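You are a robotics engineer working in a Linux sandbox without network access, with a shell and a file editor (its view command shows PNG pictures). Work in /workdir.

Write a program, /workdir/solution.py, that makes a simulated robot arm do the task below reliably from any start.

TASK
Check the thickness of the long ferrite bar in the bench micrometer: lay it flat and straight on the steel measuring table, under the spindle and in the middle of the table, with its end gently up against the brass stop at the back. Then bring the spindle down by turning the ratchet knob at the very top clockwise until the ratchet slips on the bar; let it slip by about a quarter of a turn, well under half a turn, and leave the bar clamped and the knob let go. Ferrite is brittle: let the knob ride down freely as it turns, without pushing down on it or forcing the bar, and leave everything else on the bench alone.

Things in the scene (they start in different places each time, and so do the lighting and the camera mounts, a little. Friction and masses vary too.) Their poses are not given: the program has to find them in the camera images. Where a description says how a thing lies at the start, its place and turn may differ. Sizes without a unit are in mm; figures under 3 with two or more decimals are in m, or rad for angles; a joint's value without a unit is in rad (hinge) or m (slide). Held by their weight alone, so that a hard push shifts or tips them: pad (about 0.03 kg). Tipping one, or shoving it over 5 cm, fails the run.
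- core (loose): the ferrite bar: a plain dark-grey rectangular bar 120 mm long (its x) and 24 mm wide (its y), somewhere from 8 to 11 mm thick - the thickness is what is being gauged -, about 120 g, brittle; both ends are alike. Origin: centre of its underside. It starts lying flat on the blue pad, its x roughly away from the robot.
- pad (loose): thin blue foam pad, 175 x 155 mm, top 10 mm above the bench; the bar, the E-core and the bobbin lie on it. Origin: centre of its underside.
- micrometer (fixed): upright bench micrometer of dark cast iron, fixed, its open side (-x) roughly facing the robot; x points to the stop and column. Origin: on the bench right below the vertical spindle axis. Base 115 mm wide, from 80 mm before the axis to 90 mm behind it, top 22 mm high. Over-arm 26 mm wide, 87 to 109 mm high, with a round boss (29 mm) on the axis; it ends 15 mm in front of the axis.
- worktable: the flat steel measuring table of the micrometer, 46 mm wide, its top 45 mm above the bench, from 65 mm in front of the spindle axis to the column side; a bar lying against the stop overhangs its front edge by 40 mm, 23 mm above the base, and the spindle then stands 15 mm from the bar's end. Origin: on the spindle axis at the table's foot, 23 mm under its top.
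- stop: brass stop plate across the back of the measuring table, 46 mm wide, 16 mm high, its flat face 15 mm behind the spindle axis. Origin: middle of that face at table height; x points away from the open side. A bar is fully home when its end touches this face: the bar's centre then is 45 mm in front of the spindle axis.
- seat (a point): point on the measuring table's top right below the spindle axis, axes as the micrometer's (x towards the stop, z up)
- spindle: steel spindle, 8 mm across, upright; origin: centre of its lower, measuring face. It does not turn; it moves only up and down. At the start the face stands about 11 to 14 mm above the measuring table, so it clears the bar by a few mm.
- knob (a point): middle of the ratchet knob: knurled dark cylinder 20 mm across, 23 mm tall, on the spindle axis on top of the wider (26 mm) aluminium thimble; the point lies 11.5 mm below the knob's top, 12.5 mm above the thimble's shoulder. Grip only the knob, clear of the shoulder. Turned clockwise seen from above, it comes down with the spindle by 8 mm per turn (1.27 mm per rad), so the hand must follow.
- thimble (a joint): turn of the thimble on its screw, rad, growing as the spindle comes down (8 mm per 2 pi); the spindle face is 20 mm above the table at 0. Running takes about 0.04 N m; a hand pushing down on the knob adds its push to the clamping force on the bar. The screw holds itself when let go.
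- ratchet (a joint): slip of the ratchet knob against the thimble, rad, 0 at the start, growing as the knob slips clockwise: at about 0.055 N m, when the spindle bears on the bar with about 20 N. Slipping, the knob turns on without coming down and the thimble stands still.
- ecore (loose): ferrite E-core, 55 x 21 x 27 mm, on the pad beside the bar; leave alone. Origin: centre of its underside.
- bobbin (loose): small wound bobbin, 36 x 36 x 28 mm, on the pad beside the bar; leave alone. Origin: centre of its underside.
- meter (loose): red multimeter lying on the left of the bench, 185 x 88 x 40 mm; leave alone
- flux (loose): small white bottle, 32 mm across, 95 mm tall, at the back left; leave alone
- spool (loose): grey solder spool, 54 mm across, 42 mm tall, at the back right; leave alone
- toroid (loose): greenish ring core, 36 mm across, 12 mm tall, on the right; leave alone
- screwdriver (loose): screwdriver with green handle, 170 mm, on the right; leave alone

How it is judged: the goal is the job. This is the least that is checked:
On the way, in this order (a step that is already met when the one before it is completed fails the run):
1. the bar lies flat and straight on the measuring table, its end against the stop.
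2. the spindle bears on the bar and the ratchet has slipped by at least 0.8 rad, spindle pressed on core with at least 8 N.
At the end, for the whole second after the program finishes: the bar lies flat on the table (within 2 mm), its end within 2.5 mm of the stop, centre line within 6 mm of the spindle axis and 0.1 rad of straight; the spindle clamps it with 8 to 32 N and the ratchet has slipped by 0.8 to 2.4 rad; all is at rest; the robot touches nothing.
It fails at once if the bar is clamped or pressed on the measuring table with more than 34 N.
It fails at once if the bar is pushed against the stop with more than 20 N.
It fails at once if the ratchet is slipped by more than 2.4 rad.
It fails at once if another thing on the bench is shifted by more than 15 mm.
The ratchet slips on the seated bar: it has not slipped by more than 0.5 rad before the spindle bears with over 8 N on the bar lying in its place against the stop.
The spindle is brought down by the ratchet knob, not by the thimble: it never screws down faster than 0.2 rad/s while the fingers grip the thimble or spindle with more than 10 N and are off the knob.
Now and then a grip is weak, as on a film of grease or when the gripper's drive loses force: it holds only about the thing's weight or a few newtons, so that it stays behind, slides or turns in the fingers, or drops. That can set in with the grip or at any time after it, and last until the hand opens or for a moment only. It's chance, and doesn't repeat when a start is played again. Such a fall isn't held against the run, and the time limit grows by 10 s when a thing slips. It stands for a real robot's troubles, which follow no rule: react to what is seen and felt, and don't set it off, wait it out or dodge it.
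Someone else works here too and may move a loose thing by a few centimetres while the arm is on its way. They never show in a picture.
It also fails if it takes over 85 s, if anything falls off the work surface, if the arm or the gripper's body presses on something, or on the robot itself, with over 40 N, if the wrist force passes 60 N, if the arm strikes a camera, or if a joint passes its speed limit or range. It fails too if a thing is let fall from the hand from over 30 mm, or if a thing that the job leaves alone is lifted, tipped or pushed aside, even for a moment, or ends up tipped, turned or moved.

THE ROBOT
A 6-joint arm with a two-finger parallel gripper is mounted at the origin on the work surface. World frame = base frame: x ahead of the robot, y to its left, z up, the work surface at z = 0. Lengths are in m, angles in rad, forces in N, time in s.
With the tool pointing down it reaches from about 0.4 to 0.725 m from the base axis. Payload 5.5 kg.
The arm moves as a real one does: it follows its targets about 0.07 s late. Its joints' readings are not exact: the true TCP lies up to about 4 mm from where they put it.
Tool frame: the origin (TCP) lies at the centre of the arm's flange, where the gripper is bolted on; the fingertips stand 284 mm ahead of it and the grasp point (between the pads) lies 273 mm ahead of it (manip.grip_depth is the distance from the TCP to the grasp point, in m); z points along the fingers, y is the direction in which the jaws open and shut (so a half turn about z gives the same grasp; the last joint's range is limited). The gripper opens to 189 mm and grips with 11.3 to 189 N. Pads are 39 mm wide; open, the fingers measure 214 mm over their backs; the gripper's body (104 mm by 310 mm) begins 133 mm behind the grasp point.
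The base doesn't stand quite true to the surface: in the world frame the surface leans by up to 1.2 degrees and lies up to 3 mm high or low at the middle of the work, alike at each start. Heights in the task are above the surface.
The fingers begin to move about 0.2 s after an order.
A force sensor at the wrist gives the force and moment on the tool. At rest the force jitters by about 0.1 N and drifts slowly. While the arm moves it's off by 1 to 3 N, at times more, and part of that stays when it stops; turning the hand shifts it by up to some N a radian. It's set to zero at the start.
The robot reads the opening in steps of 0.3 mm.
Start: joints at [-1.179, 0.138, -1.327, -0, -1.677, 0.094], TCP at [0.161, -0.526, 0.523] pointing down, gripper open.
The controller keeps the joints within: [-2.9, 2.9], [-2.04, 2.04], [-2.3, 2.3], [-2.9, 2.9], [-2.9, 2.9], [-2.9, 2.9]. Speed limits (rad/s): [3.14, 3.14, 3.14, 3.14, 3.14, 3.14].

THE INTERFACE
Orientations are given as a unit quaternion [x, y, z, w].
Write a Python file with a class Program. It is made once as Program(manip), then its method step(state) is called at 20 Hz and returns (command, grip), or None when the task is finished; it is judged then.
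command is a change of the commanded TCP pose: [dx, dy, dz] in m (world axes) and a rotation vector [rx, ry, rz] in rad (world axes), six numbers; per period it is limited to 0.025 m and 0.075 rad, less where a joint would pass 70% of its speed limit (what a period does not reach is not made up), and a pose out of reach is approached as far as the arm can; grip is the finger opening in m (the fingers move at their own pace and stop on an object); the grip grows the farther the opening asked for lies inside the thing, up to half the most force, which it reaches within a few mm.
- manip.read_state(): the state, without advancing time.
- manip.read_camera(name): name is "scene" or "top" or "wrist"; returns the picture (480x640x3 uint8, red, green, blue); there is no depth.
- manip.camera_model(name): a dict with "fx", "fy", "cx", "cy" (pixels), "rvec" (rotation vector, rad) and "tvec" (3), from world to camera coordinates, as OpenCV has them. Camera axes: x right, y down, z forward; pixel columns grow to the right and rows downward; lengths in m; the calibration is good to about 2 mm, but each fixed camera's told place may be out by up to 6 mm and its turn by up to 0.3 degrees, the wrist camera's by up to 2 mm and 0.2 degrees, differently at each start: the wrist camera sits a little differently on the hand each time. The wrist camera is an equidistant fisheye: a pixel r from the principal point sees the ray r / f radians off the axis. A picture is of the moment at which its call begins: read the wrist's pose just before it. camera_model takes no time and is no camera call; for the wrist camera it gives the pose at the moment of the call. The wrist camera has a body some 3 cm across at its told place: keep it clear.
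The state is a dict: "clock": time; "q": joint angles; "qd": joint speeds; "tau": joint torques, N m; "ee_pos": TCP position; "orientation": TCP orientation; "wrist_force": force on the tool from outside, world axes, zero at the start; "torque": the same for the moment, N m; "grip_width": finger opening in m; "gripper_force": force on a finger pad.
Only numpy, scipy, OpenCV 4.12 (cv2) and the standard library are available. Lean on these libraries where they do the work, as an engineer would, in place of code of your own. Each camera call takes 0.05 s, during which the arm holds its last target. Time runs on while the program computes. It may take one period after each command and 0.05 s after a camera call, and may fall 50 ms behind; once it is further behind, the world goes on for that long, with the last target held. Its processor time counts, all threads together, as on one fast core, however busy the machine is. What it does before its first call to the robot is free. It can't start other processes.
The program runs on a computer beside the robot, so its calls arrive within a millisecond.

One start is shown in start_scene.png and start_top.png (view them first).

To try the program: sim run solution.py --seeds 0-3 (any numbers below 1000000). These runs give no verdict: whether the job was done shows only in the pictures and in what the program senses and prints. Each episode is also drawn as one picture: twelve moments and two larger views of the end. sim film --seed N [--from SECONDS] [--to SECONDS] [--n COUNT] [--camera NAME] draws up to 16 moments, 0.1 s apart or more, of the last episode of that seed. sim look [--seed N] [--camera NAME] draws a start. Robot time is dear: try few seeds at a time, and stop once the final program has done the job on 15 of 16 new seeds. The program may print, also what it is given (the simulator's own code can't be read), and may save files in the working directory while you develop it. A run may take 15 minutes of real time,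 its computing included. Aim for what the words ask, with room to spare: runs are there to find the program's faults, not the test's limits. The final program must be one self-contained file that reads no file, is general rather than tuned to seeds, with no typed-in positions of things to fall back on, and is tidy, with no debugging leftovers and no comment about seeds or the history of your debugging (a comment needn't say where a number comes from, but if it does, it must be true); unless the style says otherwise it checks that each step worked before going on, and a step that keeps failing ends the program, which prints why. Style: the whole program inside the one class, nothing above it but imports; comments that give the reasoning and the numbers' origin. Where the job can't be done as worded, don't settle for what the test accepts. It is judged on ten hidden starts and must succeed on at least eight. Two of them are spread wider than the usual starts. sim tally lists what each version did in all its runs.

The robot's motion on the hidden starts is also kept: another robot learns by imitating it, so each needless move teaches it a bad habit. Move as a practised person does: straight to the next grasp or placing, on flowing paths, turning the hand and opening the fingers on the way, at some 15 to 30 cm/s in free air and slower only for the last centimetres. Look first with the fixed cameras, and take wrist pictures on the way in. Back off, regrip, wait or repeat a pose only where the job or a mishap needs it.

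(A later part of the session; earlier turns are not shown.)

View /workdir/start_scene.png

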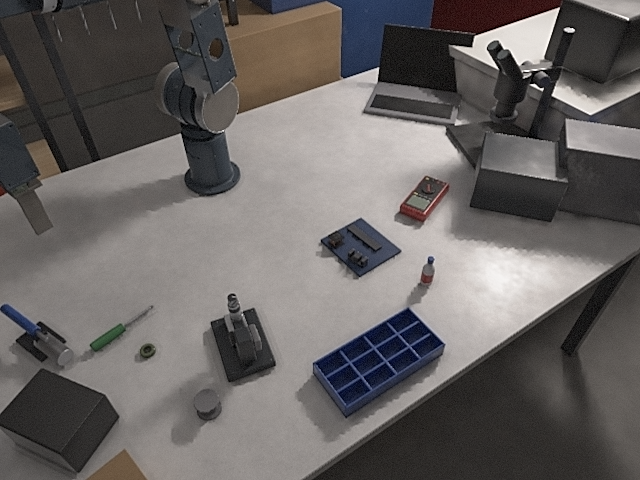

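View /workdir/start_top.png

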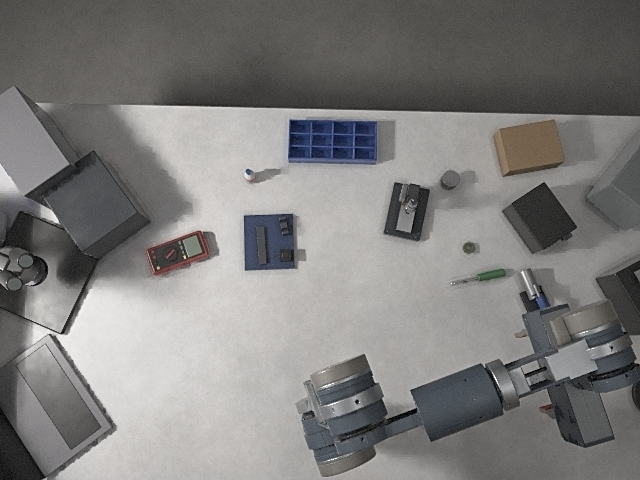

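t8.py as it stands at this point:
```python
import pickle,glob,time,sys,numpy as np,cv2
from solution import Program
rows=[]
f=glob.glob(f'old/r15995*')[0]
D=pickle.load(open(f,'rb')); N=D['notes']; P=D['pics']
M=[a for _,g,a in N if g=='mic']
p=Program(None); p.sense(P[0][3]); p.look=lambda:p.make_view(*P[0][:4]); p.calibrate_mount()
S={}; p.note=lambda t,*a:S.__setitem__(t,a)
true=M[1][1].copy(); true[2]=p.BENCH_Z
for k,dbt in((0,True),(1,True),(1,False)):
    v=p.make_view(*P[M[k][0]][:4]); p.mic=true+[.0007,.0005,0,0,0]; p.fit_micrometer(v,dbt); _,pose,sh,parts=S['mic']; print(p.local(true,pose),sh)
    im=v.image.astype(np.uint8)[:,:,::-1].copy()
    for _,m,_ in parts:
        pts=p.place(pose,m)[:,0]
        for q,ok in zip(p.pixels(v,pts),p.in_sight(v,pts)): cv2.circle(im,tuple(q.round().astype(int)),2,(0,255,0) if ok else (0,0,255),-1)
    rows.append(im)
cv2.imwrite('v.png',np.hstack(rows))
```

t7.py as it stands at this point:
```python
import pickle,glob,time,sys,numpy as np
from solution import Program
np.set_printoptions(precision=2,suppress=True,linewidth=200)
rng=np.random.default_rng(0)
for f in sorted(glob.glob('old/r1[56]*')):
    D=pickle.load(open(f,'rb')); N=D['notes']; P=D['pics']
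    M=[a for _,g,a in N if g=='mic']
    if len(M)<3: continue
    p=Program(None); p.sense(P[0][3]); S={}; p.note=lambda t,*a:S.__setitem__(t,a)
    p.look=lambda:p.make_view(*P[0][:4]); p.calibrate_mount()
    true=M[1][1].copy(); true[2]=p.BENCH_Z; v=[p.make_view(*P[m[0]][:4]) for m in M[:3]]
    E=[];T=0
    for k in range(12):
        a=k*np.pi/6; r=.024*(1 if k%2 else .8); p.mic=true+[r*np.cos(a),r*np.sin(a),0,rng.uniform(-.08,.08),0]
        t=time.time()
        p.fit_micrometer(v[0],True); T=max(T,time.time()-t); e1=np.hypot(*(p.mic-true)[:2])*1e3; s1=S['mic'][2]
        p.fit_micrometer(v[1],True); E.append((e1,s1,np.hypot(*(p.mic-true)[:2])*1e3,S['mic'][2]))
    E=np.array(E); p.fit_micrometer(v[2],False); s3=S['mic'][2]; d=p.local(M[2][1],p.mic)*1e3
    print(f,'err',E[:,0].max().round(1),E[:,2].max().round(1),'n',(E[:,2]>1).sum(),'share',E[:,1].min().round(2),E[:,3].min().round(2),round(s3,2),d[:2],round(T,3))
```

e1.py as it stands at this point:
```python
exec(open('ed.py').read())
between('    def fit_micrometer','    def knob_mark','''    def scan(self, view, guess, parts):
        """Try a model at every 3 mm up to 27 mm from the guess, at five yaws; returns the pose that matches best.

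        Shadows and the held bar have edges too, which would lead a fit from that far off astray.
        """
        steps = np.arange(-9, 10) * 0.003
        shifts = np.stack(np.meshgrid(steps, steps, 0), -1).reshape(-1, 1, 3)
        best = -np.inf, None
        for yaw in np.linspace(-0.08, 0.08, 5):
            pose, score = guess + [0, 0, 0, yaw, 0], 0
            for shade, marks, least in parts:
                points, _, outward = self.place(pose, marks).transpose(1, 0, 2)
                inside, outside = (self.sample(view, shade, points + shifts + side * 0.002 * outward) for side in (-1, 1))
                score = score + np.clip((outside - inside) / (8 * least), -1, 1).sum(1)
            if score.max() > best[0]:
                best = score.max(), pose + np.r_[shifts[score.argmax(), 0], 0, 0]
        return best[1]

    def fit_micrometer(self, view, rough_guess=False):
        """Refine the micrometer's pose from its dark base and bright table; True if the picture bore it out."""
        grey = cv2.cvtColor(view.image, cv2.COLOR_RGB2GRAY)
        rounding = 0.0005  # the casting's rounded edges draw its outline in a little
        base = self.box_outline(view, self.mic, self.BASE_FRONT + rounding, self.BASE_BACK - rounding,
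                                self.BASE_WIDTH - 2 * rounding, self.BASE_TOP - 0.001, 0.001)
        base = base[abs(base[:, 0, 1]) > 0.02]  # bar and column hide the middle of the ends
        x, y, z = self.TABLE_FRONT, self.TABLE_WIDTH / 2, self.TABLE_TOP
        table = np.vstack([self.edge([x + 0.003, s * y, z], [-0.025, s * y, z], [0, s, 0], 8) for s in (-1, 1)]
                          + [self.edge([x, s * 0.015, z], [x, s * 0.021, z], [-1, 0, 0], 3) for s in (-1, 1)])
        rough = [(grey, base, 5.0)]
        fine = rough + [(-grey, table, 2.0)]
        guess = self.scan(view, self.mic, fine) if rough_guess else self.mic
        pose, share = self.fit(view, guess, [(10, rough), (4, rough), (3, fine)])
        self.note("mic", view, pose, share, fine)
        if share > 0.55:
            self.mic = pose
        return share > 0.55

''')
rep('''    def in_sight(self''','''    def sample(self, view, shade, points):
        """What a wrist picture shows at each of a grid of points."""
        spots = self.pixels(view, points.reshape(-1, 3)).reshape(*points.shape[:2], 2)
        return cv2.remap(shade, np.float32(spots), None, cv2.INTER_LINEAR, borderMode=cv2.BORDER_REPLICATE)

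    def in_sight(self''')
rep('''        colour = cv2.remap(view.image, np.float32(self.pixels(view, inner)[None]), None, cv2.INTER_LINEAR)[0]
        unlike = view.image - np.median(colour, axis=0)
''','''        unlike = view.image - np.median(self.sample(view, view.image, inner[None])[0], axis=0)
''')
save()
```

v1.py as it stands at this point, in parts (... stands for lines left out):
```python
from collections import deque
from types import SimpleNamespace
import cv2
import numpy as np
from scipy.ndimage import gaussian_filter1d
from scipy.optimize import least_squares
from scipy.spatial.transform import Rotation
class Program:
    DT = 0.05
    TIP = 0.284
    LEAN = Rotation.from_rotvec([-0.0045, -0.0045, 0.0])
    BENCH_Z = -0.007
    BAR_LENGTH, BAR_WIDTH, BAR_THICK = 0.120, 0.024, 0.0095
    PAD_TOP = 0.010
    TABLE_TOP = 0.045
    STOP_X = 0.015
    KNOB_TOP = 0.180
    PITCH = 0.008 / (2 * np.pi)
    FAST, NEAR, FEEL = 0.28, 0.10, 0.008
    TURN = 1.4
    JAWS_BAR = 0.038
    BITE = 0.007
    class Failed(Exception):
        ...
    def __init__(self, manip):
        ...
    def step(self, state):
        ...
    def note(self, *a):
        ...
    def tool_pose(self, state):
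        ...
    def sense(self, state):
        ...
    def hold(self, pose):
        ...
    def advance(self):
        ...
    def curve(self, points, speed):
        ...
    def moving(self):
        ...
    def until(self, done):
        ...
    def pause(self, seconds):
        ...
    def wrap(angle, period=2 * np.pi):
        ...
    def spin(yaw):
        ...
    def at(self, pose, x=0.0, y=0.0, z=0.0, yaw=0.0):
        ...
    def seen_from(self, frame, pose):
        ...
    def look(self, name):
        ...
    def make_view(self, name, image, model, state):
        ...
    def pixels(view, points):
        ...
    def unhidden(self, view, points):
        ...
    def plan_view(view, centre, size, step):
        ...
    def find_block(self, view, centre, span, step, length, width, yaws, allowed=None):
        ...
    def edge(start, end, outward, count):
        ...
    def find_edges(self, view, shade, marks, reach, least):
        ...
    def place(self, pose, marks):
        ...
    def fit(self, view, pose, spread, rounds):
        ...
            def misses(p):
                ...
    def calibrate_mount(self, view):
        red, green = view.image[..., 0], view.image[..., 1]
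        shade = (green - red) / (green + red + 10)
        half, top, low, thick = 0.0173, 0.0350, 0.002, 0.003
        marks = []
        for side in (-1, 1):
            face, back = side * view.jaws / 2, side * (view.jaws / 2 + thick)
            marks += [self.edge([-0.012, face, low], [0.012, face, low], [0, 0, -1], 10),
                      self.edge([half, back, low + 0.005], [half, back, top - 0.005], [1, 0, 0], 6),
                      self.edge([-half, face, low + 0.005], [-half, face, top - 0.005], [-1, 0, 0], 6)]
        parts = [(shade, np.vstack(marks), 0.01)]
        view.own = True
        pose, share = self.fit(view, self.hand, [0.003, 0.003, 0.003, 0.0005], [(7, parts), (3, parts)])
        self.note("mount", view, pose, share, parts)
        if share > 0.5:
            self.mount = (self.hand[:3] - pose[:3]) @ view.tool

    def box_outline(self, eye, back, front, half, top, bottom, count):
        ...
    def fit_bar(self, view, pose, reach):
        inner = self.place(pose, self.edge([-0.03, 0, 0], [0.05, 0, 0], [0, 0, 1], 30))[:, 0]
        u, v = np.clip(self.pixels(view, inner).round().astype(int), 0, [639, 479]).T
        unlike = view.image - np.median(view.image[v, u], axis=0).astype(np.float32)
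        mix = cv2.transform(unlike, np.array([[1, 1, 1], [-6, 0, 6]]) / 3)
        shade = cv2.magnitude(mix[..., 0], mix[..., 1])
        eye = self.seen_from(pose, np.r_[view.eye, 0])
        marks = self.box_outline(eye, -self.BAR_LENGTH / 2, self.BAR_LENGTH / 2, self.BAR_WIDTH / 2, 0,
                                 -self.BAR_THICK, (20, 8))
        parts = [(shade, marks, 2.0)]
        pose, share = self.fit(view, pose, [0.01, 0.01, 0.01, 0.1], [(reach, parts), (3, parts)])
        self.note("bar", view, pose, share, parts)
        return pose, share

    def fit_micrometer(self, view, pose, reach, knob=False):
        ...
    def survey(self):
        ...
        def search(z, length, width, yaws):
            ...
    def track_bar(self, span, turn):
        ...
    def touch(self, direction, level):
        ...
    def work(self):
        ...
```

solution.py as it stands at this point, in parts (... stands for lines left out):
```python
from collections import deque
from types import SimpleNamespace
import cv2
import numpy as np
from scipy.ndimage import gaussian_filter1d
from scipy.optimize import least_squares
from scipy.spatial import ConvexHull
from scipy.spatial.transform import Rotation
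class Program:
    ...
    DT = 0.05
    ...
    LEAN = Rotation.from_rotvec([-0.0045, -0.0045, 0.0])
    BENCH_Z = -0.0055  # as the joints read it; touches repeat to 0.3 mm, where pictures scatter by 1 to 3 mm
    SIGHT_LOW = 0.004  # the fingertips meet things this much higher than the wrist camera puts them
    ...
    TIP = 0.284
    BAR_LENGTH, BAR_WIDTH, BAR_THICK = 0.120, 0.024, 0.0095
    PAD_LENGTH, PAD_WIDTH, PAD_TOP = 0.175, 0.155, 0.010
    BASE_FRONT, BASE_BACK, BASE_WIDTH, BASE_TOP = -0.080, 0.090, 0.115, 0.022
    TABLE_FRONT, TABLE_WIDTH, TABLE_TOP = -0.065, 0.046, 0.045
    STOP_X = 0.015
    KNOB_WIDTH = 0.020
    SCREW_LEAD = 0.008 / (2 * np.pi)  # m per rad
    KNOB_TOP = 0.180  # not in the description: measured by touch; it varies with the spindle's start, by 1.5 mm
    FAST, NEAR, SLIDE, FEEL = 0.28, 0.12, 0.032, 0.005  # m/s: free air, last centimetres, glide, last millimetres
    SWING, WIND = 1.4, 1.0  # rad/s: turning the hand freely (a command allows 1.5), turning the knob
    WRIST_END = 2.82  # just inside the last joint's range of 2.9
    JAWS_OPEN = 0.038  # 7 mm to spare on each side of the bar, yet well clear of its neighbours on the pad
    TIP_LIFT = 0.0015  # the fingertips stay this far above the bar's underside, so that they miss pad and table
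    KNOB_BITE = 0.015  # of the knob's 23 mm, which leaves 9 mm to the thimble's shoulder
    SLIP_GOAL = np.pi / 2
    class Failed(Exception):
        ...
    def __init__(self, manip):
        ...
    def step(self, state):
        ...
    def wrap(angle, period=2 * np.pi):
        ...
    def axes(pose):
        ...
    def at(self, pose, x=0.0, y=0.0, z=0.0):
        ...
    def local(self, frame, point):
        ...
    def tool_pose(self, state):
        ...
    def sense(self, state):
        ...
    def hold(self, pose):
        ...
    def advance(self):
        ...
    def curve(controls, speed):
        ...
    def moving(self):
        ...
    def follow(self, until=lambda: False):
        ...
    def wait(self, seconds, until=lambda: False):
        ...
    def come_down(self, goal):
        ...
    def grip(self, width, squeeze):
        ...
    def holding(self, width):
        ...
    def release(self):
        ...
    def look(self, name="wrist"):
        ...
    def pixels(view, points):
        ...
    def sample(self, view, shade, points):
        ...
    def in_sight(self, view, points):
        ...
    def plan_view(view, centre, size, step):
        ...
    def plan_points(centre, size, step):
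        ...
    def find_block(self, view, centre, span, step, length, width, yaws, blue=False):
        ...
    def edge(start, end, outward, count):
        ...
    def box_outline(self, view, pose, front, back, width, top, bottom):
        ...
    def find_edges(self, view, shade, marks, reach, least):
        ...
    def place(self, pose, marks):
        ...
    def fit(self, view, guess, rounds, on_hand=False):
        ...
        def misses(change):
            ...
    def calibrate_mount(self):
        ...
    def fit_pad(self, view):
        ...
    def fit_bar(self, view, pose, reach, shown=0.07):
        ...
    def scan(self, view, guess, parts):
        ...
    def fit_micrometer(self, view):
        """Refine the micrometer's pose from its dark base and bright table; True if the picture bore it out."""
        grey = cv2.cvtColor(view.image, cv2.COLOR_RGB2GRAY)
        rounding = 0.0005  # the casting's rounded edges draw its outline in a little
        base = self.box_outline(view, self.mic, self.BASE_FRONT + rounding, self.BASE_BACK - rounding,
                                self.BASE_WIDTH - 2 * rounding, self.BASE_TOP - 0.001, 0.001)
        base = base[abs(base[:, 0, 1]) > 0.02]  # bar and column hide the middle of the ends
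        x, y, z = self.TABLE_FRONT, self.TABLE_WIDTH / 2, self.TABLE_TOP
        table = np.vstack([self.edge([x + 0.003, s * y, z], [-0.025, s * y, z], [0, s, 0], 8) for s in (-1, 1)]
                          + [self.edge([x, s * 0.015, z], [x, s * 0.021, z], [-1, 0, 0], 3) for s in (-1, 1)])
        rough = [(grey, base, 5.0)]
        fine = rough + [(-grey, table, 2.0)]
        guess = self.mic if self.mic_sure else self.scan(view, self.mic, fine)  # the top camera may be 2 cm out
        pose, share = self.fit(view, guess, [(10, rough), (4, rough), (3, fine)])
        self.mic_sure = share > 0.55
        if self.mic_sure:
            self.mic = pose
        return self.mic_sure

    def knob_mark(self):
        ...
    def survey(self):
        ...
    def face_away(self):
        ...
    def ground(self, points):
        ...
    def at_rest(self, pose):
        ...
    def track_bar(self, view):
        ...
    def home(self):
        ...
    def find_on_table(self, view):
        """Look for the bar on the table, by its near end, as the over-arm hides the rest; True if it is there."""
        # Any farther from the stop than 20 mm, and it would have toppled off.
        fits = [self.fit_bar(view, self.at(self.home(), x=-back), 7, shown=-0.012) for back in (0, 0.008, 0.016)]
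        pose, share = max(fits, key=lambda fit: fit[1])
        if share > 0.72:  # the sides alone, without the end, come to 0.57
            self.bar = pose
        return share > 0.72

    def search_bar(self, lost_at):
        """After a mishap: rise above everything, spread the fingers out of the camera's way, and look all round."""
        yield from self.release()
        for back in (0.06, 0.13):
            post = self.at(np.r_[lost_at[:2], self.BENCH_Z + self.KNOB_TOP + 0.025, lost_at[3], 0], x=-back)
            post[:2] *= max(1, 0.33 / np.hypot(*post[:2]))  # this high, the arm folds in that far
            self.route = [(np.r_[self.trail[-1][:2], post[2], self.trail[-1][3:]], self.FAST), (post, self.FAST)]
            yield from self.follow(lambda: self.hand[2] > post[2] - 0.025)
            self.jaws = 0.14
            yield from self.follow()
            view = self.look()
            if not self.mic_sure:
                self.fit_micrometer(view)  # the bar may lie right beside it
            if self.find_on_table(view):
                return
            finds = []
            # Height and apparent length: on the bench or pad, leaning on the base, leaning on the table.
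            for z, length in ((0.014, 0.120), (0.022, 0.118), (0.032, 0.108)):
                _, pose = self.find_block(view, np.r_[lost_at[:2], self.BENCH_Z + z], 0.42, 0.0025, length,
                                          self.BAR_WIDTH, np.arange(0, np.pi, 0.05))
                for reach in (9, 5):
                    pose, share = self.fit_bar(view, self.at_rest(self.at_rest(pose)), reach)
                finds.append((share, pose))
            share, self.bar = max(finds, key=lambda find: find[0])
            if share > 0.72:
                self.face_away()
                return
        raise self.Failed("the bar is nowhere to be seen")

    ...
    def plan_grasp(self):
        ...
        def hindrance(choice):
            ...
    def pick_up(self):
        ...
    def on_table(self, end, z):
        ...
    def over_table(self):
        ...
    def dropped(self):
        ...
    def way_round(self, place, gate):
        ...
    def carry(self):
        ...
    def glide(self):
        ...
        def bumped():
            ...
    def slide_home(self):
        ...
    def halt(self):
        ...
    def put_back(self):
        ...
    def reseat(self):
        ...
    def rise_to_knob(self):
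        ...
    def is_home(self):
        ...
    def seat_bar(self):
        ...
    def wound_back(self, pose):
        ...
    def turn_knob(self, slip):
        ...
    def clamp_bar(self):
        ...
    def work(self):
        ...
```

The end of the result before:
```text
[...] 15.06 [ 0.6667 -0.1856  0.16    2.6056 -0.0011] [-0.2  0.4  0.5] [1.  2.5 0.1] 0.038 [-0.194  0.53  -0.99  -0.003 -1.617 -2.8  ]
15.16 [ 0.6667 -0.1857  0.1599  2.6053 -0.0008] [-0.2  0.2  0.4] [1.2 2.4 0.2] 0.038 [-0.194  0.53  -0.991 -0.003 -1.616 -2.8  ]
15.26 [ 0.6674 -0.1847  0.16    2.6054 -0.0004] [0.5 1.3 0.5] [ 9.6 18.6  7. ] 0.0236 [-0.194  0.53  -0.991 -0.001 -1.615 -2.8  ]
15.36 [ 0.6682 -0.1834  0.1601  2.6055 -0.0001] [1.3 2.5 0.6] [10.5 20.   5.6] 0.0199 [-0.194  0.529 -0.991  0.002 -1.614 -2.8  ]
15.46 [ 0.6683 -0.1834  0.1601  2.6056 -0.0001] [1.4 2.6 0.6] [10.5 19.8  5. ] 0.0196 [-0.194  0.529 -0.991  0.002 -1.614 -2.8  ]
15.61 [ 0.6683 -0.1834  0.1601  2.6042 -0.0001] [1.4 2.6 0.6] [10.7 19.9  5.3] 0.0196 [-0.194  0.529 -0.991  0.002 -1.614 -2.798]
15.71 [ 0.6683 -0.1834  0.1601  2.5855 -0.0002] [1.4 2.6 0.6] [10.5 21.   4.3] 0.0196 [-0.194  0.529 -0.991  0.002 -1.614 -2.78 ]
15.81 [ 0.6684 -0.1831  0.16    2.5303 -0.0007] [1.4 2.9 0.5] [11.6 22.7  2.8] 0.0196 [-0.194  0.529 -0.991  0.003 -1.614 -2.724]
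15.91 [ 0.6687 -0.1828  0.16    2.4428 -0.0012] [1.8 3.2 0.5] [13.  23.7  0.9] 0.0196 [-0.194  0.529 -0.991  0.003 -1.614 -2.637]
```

```bash
cd /workdir && cp d/r17234_26336.pkl old/ && cat > t8.py <<'E'
import pickle,glob,time,sys,numpy as np,cv2
from solution_dbg import Program
np.set_printoptions(precision=2,suppress=True,linewidth=200)
D=pickle.load(open('old/r17234_26336.pkl','rb')); N=D['notes']; P=D['pics']
M=[a for _,g,a in N if g=='mic']
p=Program(None); p.sense(P[0][3]); p.look=lambda:p.make_view(*P[0][:4]); p.calibrate_mount()
S={}; p.note=lambda t,*a:S.__setitem__(t,a)
v=p.make_view(*P[M[2][0]][:4]); p.mic=M[1][1].copy(); p.mic_sure=True; p.fit_micrometer(v); _,pose,sh,parts=S['mic']
rows=[]
for ps in (M[1][1],pose):
    im=cv2.resize(v.image.astype(np.uint8)[:,:,::-1],None,fx=4,fy=4,interpolation=cv2.INTER_CUBIC)
    for _,m,_ in parts:
        pts=p.place(ps,m)[:,0]
        for q,ok in zip(p.pixels(v,pts),p.in_sight(v,pts)): cv2.circle(im,tuple((q*4+1.5).round().astype(int)),2,(0,255,0) if ok else (0,0,255),-1)
    rows.append(im[650:1300,900:1600])
cv2.imwrite('v.png',np.hstack(rows))
# how far do third fits move from the second, by reach
for f in sorted(glob.glob('old/r1[567]*')):
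    D=pickle.load(open(f,'rb')); N=D['notes']; P=D['pics']
    M=[a for _,g,a in N if g=='mic']
    if len(M)!=3: continue
    p=Program(None); p.sense(P[0][3]); p.look=lambda:p.make_view(*P[0][:4]); p.calibrate_mount(); p.note=lambda t,*a:S.__setitem__(t,a)
    p.mic=M[1][1].copy(); p.mic[2]=p.BENCH_Z; p.mic_sure=True; p.fit_micrometer(p.make_view(*P[M[1][0]][:4])); g=p.mic.copy()
    v=p.make_view(*P[M[2][0]][:4]); p.fit_micrometer(v); fine=S['mic'][3]; out=[]
    for R in ([(10,fine[:1]),(4,fine[:1]),(3,fine)],[(6,fine[:1]),(4,fine[:1]),(3,fine)],[(4,fine),(3,fine)],[(3,fine),(2,fine)]):
        q,sh=p.fit(v,g,R); out.append(np.r_[p.local(g,q)[:2]*1e3,sh])
    print(f[4:10],*out)
E
python3 t8.py
```

View /workdir/v.png

```text
r15517 [ 0.74 -0.04  0.93] [ 0.79 -0.04  0.91] [ 0.72 -0.03  0.91] [ 0.89 -0.04  0.9 ]
r15517 [ 1.23 -0.92  1.  ] [ 1.23 -0.92  1.  ] [ 1.2  -0.92  1.  ] [ 1.22 -0.92  1.  ]
r15526 [1.66 0.72 0.95] [1.62 0.73 0.97] [1.64 0.76 0.95] [1.64 0.72 0.98]
r15653 [ 1.2  -0.54  1.  ] [ 1.24 -0.57  1.  ] [ 1.23 -0.52  1.  ] [ 1.26 -0.52  1.  ]
r15654 [1.75 0.29 0.95] [1.73 0.29 0.95] [1.6  0.28 0.95] [1.73 0.29 0.96]
r15655 [0.65 0.05 0.93] [ 0.68 -0.04  0.93] [0.7  0.02 0.95] [0.72 0.02 0.91]
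r15657 [0.9  0.09 0.97] [0.92 0.07 0.97] [0.92 0.11 0.98] [0.92 0.14 1.  ]
r15682 [ 1.5  -0.42  0.97] [ 1.48 -0.42  0.97] [ 1.51 -0.42  0.97] [ 1.5  -0.41  0.97]
r15692 [1.49 0.52 0.98] [1.4  0.51 0.98] [1.32 0.52 0.98] [1.35 0.51 0.98]
r15964 [ 0.96 -0.58  1.  ] [ 0.97 -0.6   1.  ] [ 1.   -0.58  1.  ] [ 1.   -0.57  1.  ]
r15969 [ 1.02 -1.14  1.  ] [ 1.02 -1.13  1.  ] [ 1.05 -1.12  1.  ] [ 1.05 -1.13  1.  ]
r15973 [ 1.07 -0.19  0.98] [ 1.07 -0.2   0.98] [ 1.02 -0.21  0.98] [ 1.02 -0.19  0.98]
r15995 [1.25 0.33 0.95] [1.25 0.33 0.95] [1.23 0.31 0.93] [1.24 0.3  0.95]
r15999 [0.94 0.09 0.97] [0.94 0.11 0.97] [0.94 0.13 0.97] [0.95 0.15 1.  ]
r16121 [0.71 0.08 0.95] [0.66 0.09 0.95] [0.73 0.06 0.93] [0.75 0.05 0.95]
r16153 [0.67 0.15 0.95] [0.68 0.15 0.95] [0.71 0.15 0.95] [0.67 0.2  1.  ]
r16157 [1.64 0.2  0.95] [1.66 0.23 0.95] [1.62 0.22 0.95] [1.64 0.29 0.96]
r17234 [-9.06 -0.05  0.78] [ 0.16 -0.03  0.97] [ 0.13 -0.03  0.97] [0.13 0.03 1.  ]
```

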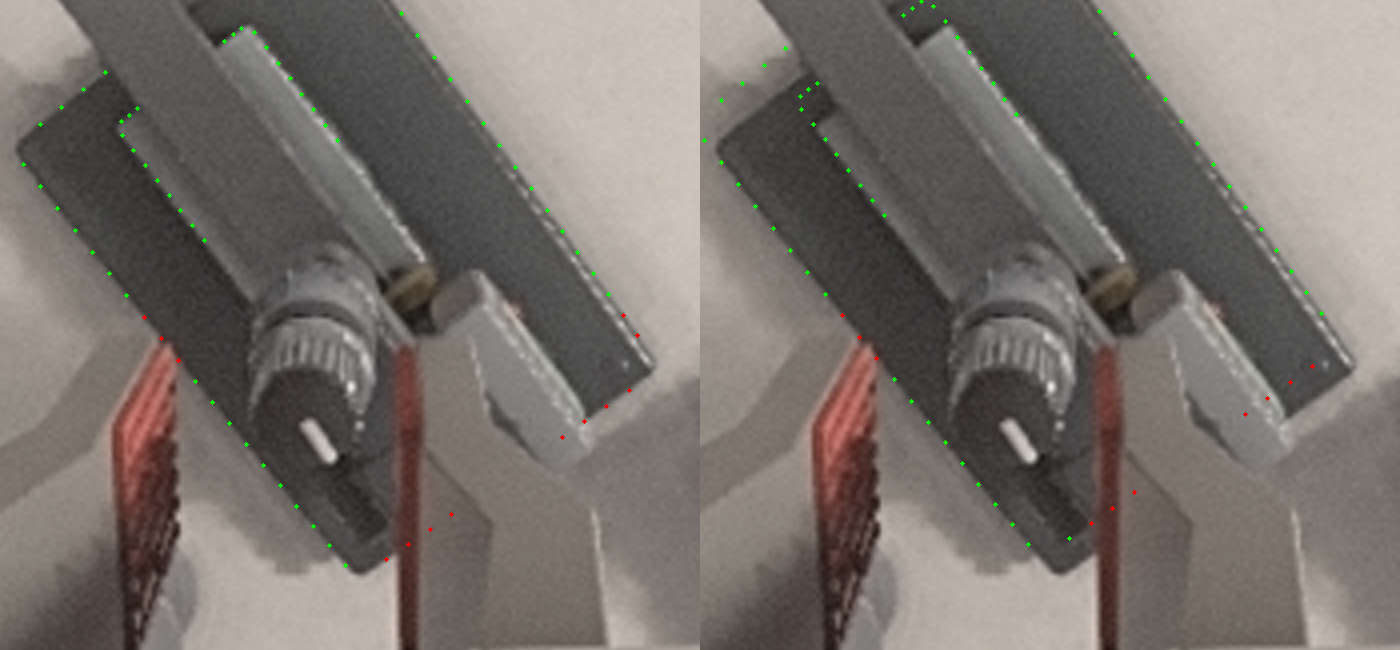

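```bash
cd /workdir && cat > e6.py <<'E'
import sys
for name in ('solution.py','solution_dbg.py'):
    s=open(name).read()
    def rep(a,b):
        global s
        assert s.count(a)==1,(s.count(a),a); s=s.replace(a,b)
    rep('''        rough = [(grey, base, 5.0)]
        fine = rough + [(-grey, table, 2.0)]
        guess = self.mic if self.mic_sure else self.scan(view, self.mic, fine)  # the top camera may be 2 cm out
        pose, share = self.fit(view, guess, [(10, rough), (4, rough), (3, fine)])
''','''        parts = [(grey, base, 5.0), (-grey, table, 2.0)]
        guess = self.mic if self.mic_sure else self.scan(view, self.mic, parts)  # the top camera may be 2 cm out
        # A wide search mends a poorer guess but may take a shadow's edge for the base's, so a narrow one competes.
        fits = [self.fit(view, guess, [(reach, parts), (4, parts), (3, parts)]) for reach in (4, 9)]
        pose, share = max(fits, key=lambda fit: fit[1])
''')
    s=s.replace('view, pose, share, fine)','view, pose, share, parts)')
    open(name,'w').write(s)
E
python3 e6.py; cat > t7.py <<'E'
import pickle,glob,time,sys,numpy as np
from solution_dbg import Program
np.set_printoptions(precision=2,suppress=True,linewidth=200)
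rng=np.random.default_rng(0)
for f in sorted(glob.glob('old/r1[567]*')):
    D=pickle.load(open(f,'rb')); N=D['notes']; P=D['pics']
    M=[a for _,g,a in N if g=='mic']
    if len(M)<3: continue
    p=Program(None); p.sense(P[0][3]); S={}; p.note=lambda t,*a:S.__setitem__(t,a)
    p.look=lambda:p.make_view(*P[0][:4]); p.calibrate_mount()
    true=M[1][1].copy(); true[2]=p.BENCH_Z; v=[p.make_view(*P[m[0]][:4]) for m in M[:3]]
    E=[];T=0
    for k in range(12):
        a=k*np.pi/6; r=.024*(1 if k%2 else .8); p.mic=true+[r*np.cos(a),r*np.sin(a),0,rng.uniform(-.08,.08),0]; p.mic_sure=False
        t=time.time(); row=[]
        for j in range(3):
            if j: p.mic=p.mic+np.r_[rng.uniform(-.0012,.0012,2),0,0,0]
            p.fit_micrometer(v[j]); row+=[np.hypot(*(p.mic-true)[:2])*1e3,S['mic'][2]]
            if j==0: T=max(T,time.time()-t)
        E.append(row)
    E=np.array(E); ok=p.find_on_table(v[2])
    print(f[4:10],'err',E[:,::2].max(0),'share',E[:,1::2].min(0),ok,p.local(p.home(),p.bar)[:2]*1e3 if ok else '',round(T,3))
E
python3 t7.py
```

```text
r15517 err [0.64 0.07 0.79] share [0.76 0.92 0.91] True [ 0.04 -0.12] 0.037
r15517 err [0.64 0.03 1.55] share [0.88 0.91 1.  ] True [-0.15 -0.17] 0.039
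r15526 err [2.32 0.22 1.65] share [0.62 0.91 0.95] True [-0.09 -0.29] 0.039
r15653 err [0.38 0.05 1.47] share [0.85 0.87 1.  ] False  0.04
r15654 err [1.16 0.09 1.73] share [0.74 0.92 0.95] True [-0.   -0.27] 0.033
r15655 err [0.8  0.05 0.74] share [0.83 0.92 0.95] True [-0.03  0.14] 0.035
r15657 err [0.6  0.09 0.98] share [0.82 0.91 0.97] True [-0.1   0.01] 0.038
r15682 err [0.85 0.06 1.67] share [0.82 0.92 0.97] True [-0.17  0.15] 0.036
r15692 err [1.97 0.13 1.45] share [0.68 0.95 0.98] True [ 0.08 -0.62] 0.038
r15964 err [0.53 0.1  1.26] share [0.64 0.96 1.  ] True [-0.05  0.46] 0.038
r15969 err [0.57 0.09 1.59] share [0.89 0.96 1.  ] False  0.04
r15973 err [2.72 0.16 1.14] share [0.7  0.99 0.98] True [-0.08  0.42] 0.036
r15988 err [1.02 0.16 1.48] share [0.81 0.94 0.97] True [-17.75  -0.59] 0.039
r15995 err [1.4  0.11 1.35] share [0.82 0.97 0.93] True [-0.33 -0.11] 0.042
r15999 err [1.34 0.12 0.9 ] share [0.81 0.96 0.97] True [-0.29 -0.03] 0.044
r16121 err [0.89 0.1  0.8 ] share [0.81 1.   0.93] True [-0.19 -0.26] 0.034
r16128 err [1.87 0.05 1.09] share [0.86 1.   0.95] True [-4.3   5.54] 0.039
r16140 err [0.7  0.04 0.62] share [0.82 0.98 0.83] False  0.045
r16153 err [0.8  0.17 0.86] share [0.91 1.   0.95] True [ 0.16 -0.35] 0.045
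r16157 err [1.04 0.14 1.73] share [0.78 1.   0.95] True [-0.08 -0.02] 0.039
r16166 err [24.    0.21  2.22] share [0.55 1.   0.56] False  0.039
r17234 err [1.24 0.03 0.16] share [0.88 0.97 0.97] True [-0.27  0.65] 0.038
```

```bash
cd /workdir && cat > e7.py <<'E'
for name in ('solution.py','solution_dbg.py'):
    s=open(name).read()
    i=s.index('        # Any farther from the stop than 20 mm'); j=s.index('    def search_bar')
    s=s[:i]+'''        # Work outward, as shadows beyond its end have edges too. Over 20 mm from the stop it would have toppled off.
        for back in (0, 0.008, 0.016):
            pose, share = self.fit_bar(view, self.at(self.home(), x=-back), 7, shown=-0.012)
            if share > 0.72:  # the sides alone, without the end, come to 0.57
                self.bar = pose
                return True
        return False

'''+s[j:]
    open(name,'w').write(s)
E
python3 e7.py; awk 'length>120{print FILENAME": "FNR}' solution.py; python3 t7.py | sed 's/err.*share \[[^]]*\]//' | tr '\n' ';'; echo; sim run solution.py --seeds 314,400-404 | grep -v "drawn\|printed"
```

```text
r15517  True [ 0.04 -0.12] 0.036;r15517  True [-0.15 -0.17] 0.037;r15526  True [-0.09 -0.29] 0.037;r15653  False  0.041;r15654  True [-0.   -0.27] 0.042;r15655  True [-0.03  0.14] 0.038;r15657  True [-0.05 -0.31] 0.038;r15682  True [-0.13 -0.1 ] 0.033;r15692  True [ 0.08 -0.62] 0.036;r15964  True [-0.05  0.46] 0.034;r15969  False  0.035;r15973  True [-0.08  0.42] 0.046;r15988  True [-17.75  -0.59] 0.036;r15995  True [-0.33 -0.11] 0.039;r15999  True [-0.29 -0.03] 0.035;r16121  True [-0.22 -0.21] 0.05;r16128  True [-4.3   5.54] 0.035;r16140  False  0.038;r16153  True [0.13 0.07] 0.037;r16157  True [-0.08 -0.02] 0.035;r16166  False  0.036;r17234  True [-0.27  0.65] 0.034;
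seed 314: ran (22.91 s, 0.11 s of it while the program computed)
  peaks (forces smoothed over 0.04 s; joint_speed as a share of its limit): {'wrist_N': 7.91, 'joint_speed': 0.44}
    The bar is clamped; the ratchet slipped by about 1.61 rad.
seed 400: ran (22.92 s, 0.12 s of it while the program computed)
  peaks (forces smoothed over 0.04 s; joint_speed as a share of its limit): {'wrist_N': 14.7, 'joint_speed': 0.44}
    The bar is clamped; the ratchet slipped by about 1.59 rad.
seed 401: ran (21.07 s, 0.12 s of it while the program computed)
  peaks (forces smoothed over 0.04 s; joint_speed as a share of its limit): {'wrist_N': 8.13, 'joint_speed': 0.45}
    The bar is clamped; the ratchet slipped by about 1.57 rad.
seed 402: ran (23.62 s, 0.12 s of it while the program computed)
  peaks (forces smoothed over 0.04 s; joint_speed as a share of its limit): {'wrist_N': 8.04, 'joint_speed': 0.44}
    The bar is clamped; the ratchet slipped by about 1.59 rad.
seed 403: ran (22.47 s, 0.12 s of it while the program computed)
  peaks (forces smoothed over 0.04 s; joint_speed as a share of its limit): {'wrist_N': 8.4, 'joint_speed': 0.44}
    The bar is clamped; the ratchet slipped by about 1.61 rad.
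seed 404: ran (22.07 s, 0.12 s of it while the program computed)
  peaks (forces smoothed over 0.04 s; joint_speed as a share of its limit): {'wrist_N': 7.97, 'joint_speed': 0.46}
    The bar is clamped; the ratchet slipped by about 1.59 rad.
6 run
```

```bash
cd /workdir && sim run solution.py --seeds 405-410 | grep -v "drawn\|printed"
```

```text
seed 405: ran (23.3 s, 0.1 s of it while the program computed)
  peaks (forces smoothed over 0.04 s; joint_speed as a share of its limit): {'wrist_N': 7.91, 'joint_speed': 0.44}
    The bar is clamped; the ratchet slipped by about 1.58 rad.
seed 406: ran (21.89 s, 0.09 s of it while the program computed)
  peaks (forces smoothed over 0.04 s; joint_speed as a share of its limit): {'wrist_N': 8.78, 'joint_speed': 0.45}
    The bar is clamped; the ratchet slipped by about 1.60 rad.
seed 407: ran (20.45 s, 0.1 s of it while the program computed)
  peaks (forces smoothed over 0.04 s; joint_speed as a share of its limit): {'wrist_N': 8.07, 'joint_speed': 0.45}
    The bar is clamped; the ratchet slipped by about 1.59 rad.
seed 408: ran (21.16 s, 0.11 s of it while the program computed)
  peaks (forces smoothed over 0.04 s; joint_speed as a share of its limit): {'wrist_N': 8.09, 'joint_speed': 0.46}
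    The bar is clamped; the ratchet slipped by about 1.61 rad.
seed 409: ran (19.88 s, 0.13 s of it while the program computed)
  peaks (forces smoothed over 0.04 s; joint_speed as a share of its limit): {'wrist_N': 7.69, 'joint_speed': 0.45}
    The bar is clamped; the ratchet slipped by about 1.59 rad.
seed 410: ran (22.08 s, 0.13 s of it while the program computed)
  peaks (forces smoothed over 0.04 s; joint_speed as a share of its limit): {'wrist_N': 8.2, 'joint_speed': 0.45}
    The bar is clamped; the ratchet slipped by about 1.59 rad.
6 run
```

```bash
cd /workdir && sim run solution.py --seeds 411-415 | grep -v "drawn\|printed"; sim tally | tail -4; python3 - <<'E'
import cv2,glob,numpy as np,os
T=[]
for s in range(400,416):
    im=cv2.imread(max(glob.glob(f'pics/film_*_{s}.png'),key=os.path.getmtime))
    c=im[675+135:675+295,210:380]; c=cv2.resize(c,(340,320),interpolation=cv2.INTER_CUBIC)
    cv2.putText(c,str(s),(4,18),0,.6,(0,0,255),2); T.append(c)
cv2.imwrite('v.png',np.vstack([np.hstack(T[i:i+4]) for i in range(0,16,4)]))
E
```

View /workdir/v.png

```text
seed 411: ran (23.11 s, 0.11 s of it while the program computed)
  peaks (forces smoothed over 0.04 s; joint_speed as a share of its limit): {'wrist_N': 8.11, 'joint_speed': 0.44}
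    The bar is clamped; the ratchet slipped by about 1.61 rad.
seed 412: ran (22.75 s, 0.1 s of it while the program computed)
  peaks (forces smoothed over 0.04 s; joint_speed as a share of its limit): {'wrist_N': 8.04, 'joint_speed': 0.46}
    The bar is clamped; the ratchet slipped by about 1.62 rad.
seed 413: ran (22.69 s, 0.09 s of it while the program computed)
  peaks (forces smoothed over 0.04 s; joint_speed as a share of its limit): {'wrist_N': 10.0, 'joint_speed': 0.46}
    The bar is clamped; the ratchet slipped by about 1.60 rad.
seed 414: ran (21.2 s, 0.1 s of it while the program computed)
  peaks (forces smoothed over 0.04 s; joint_speed as a share of its limit): {'wrist_N': 7.72, 'joint_speed': 0.46}
    The bar is clamped; the ratchet slipped by about 1.57 rad.
seed 415: ran (26.8 s, 0.1 s of it while the program computed)
  peaks (forces smoothed over 0.04 s; joint_speed as a share of its limit): {'wrist_N': 8.0, 'joint_speed': 0.46}
    The bar is not in the fingers: looking for it.
    The bar is not in the fingers: looking for it.
    The bar is clamped; the ratchet slipped by about 1.59 rad.
5 run
version 13, dbg.py: 3 runs, on seeds 0-1; peak wrist force 8 N, highest fall 47 mm, largest shift of a thing to be left alone 2 mm
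version 14, solution.py: 16 runs, on seeds 300-315; peak wrist force 27 N, highest fall 4 mm, largest shift of a thing to be left alone 2 mm
version 15, dbg.py: 1 runs, on seeds 314; peak wrist force 27 N, highest fall 0 mm, largest shift of a thing to be left alone 1 mm
version 16, solution.py as it stands: 17 runs, on seeds 314,400-415; peak wrist force 15 N, highest fall 0 mm, largest shift of a thing to be left alone 2 mm
```

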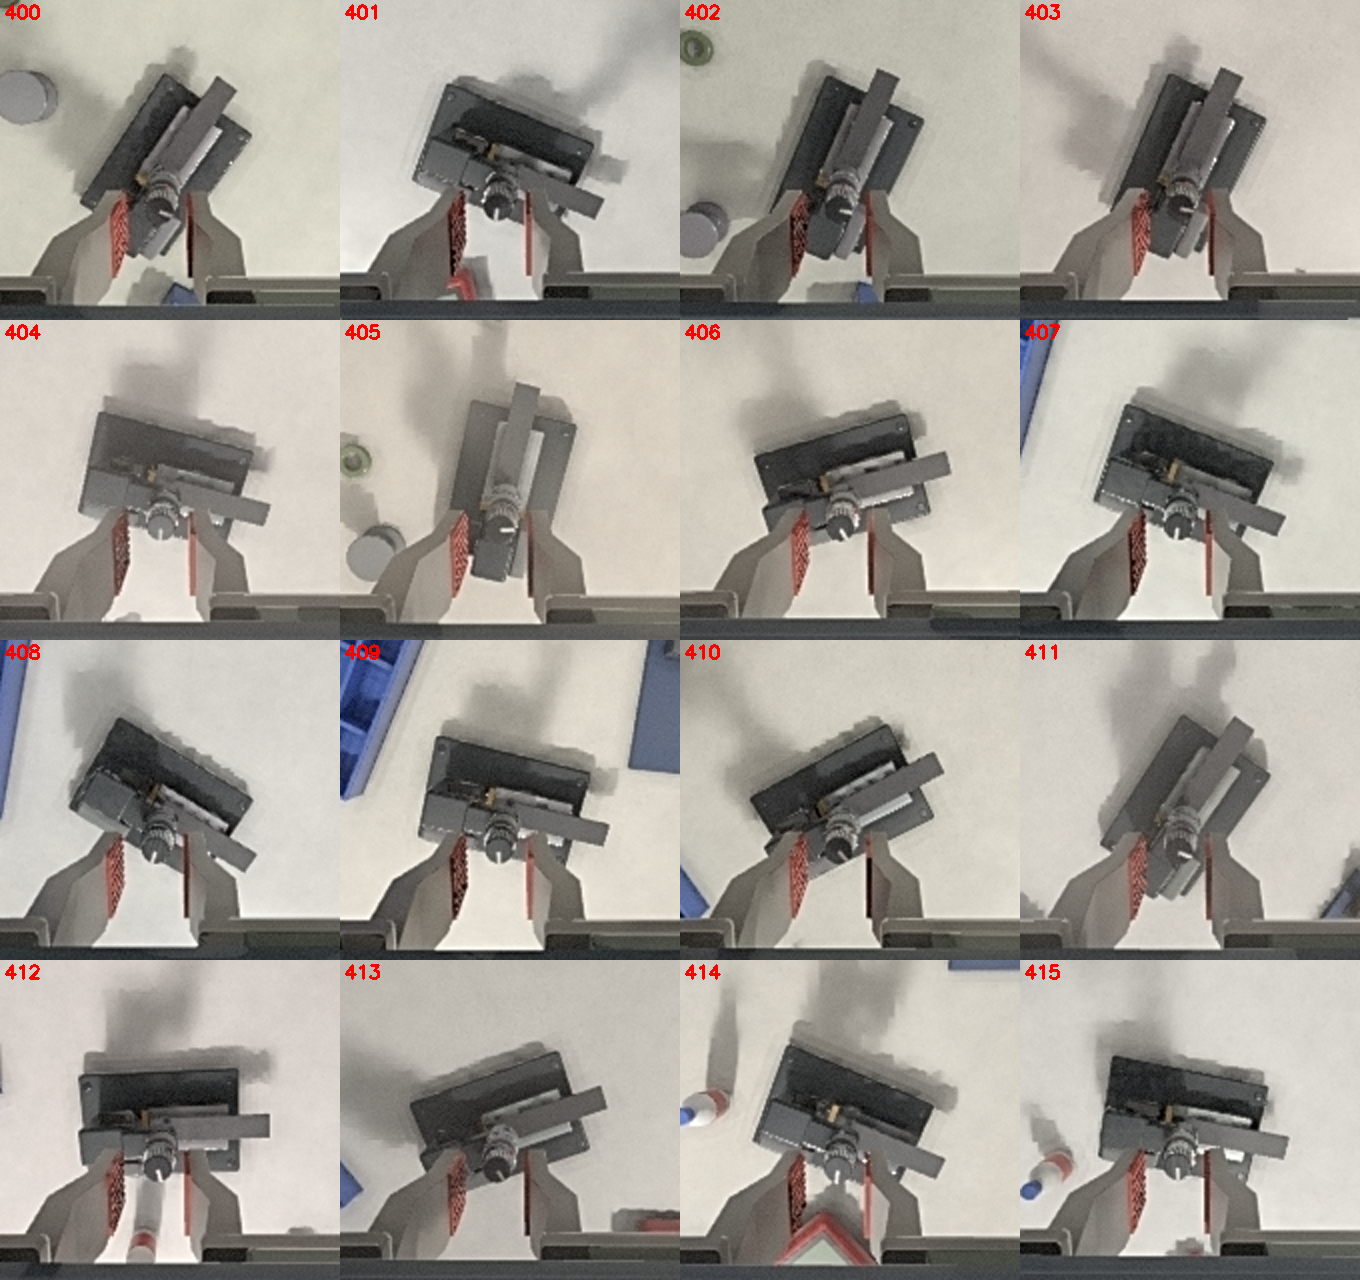

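```bash
cd /workdir && sim film --seed 415 --from 3 --to 12 --n 16 --camera wrist; cp "$(ls -t pics/part_*415.png | head -1)" v.png; python3 -m pyflakes solution.py; grep -c "" solution.py; grep -n "note\|open(\|pickle" solution.py
```

View /workdir/v.png

```text
picture: /workdir/pics/part_3_415.png
896
```

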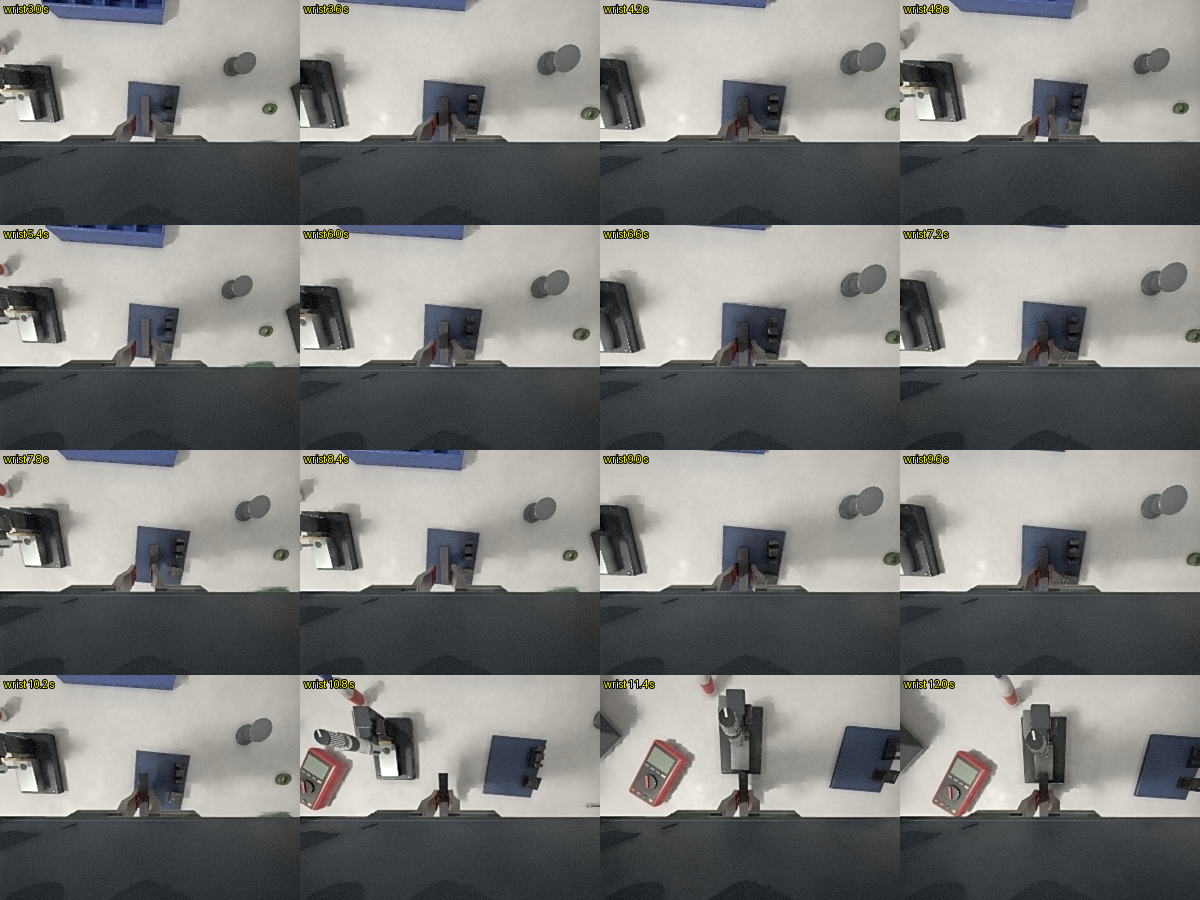

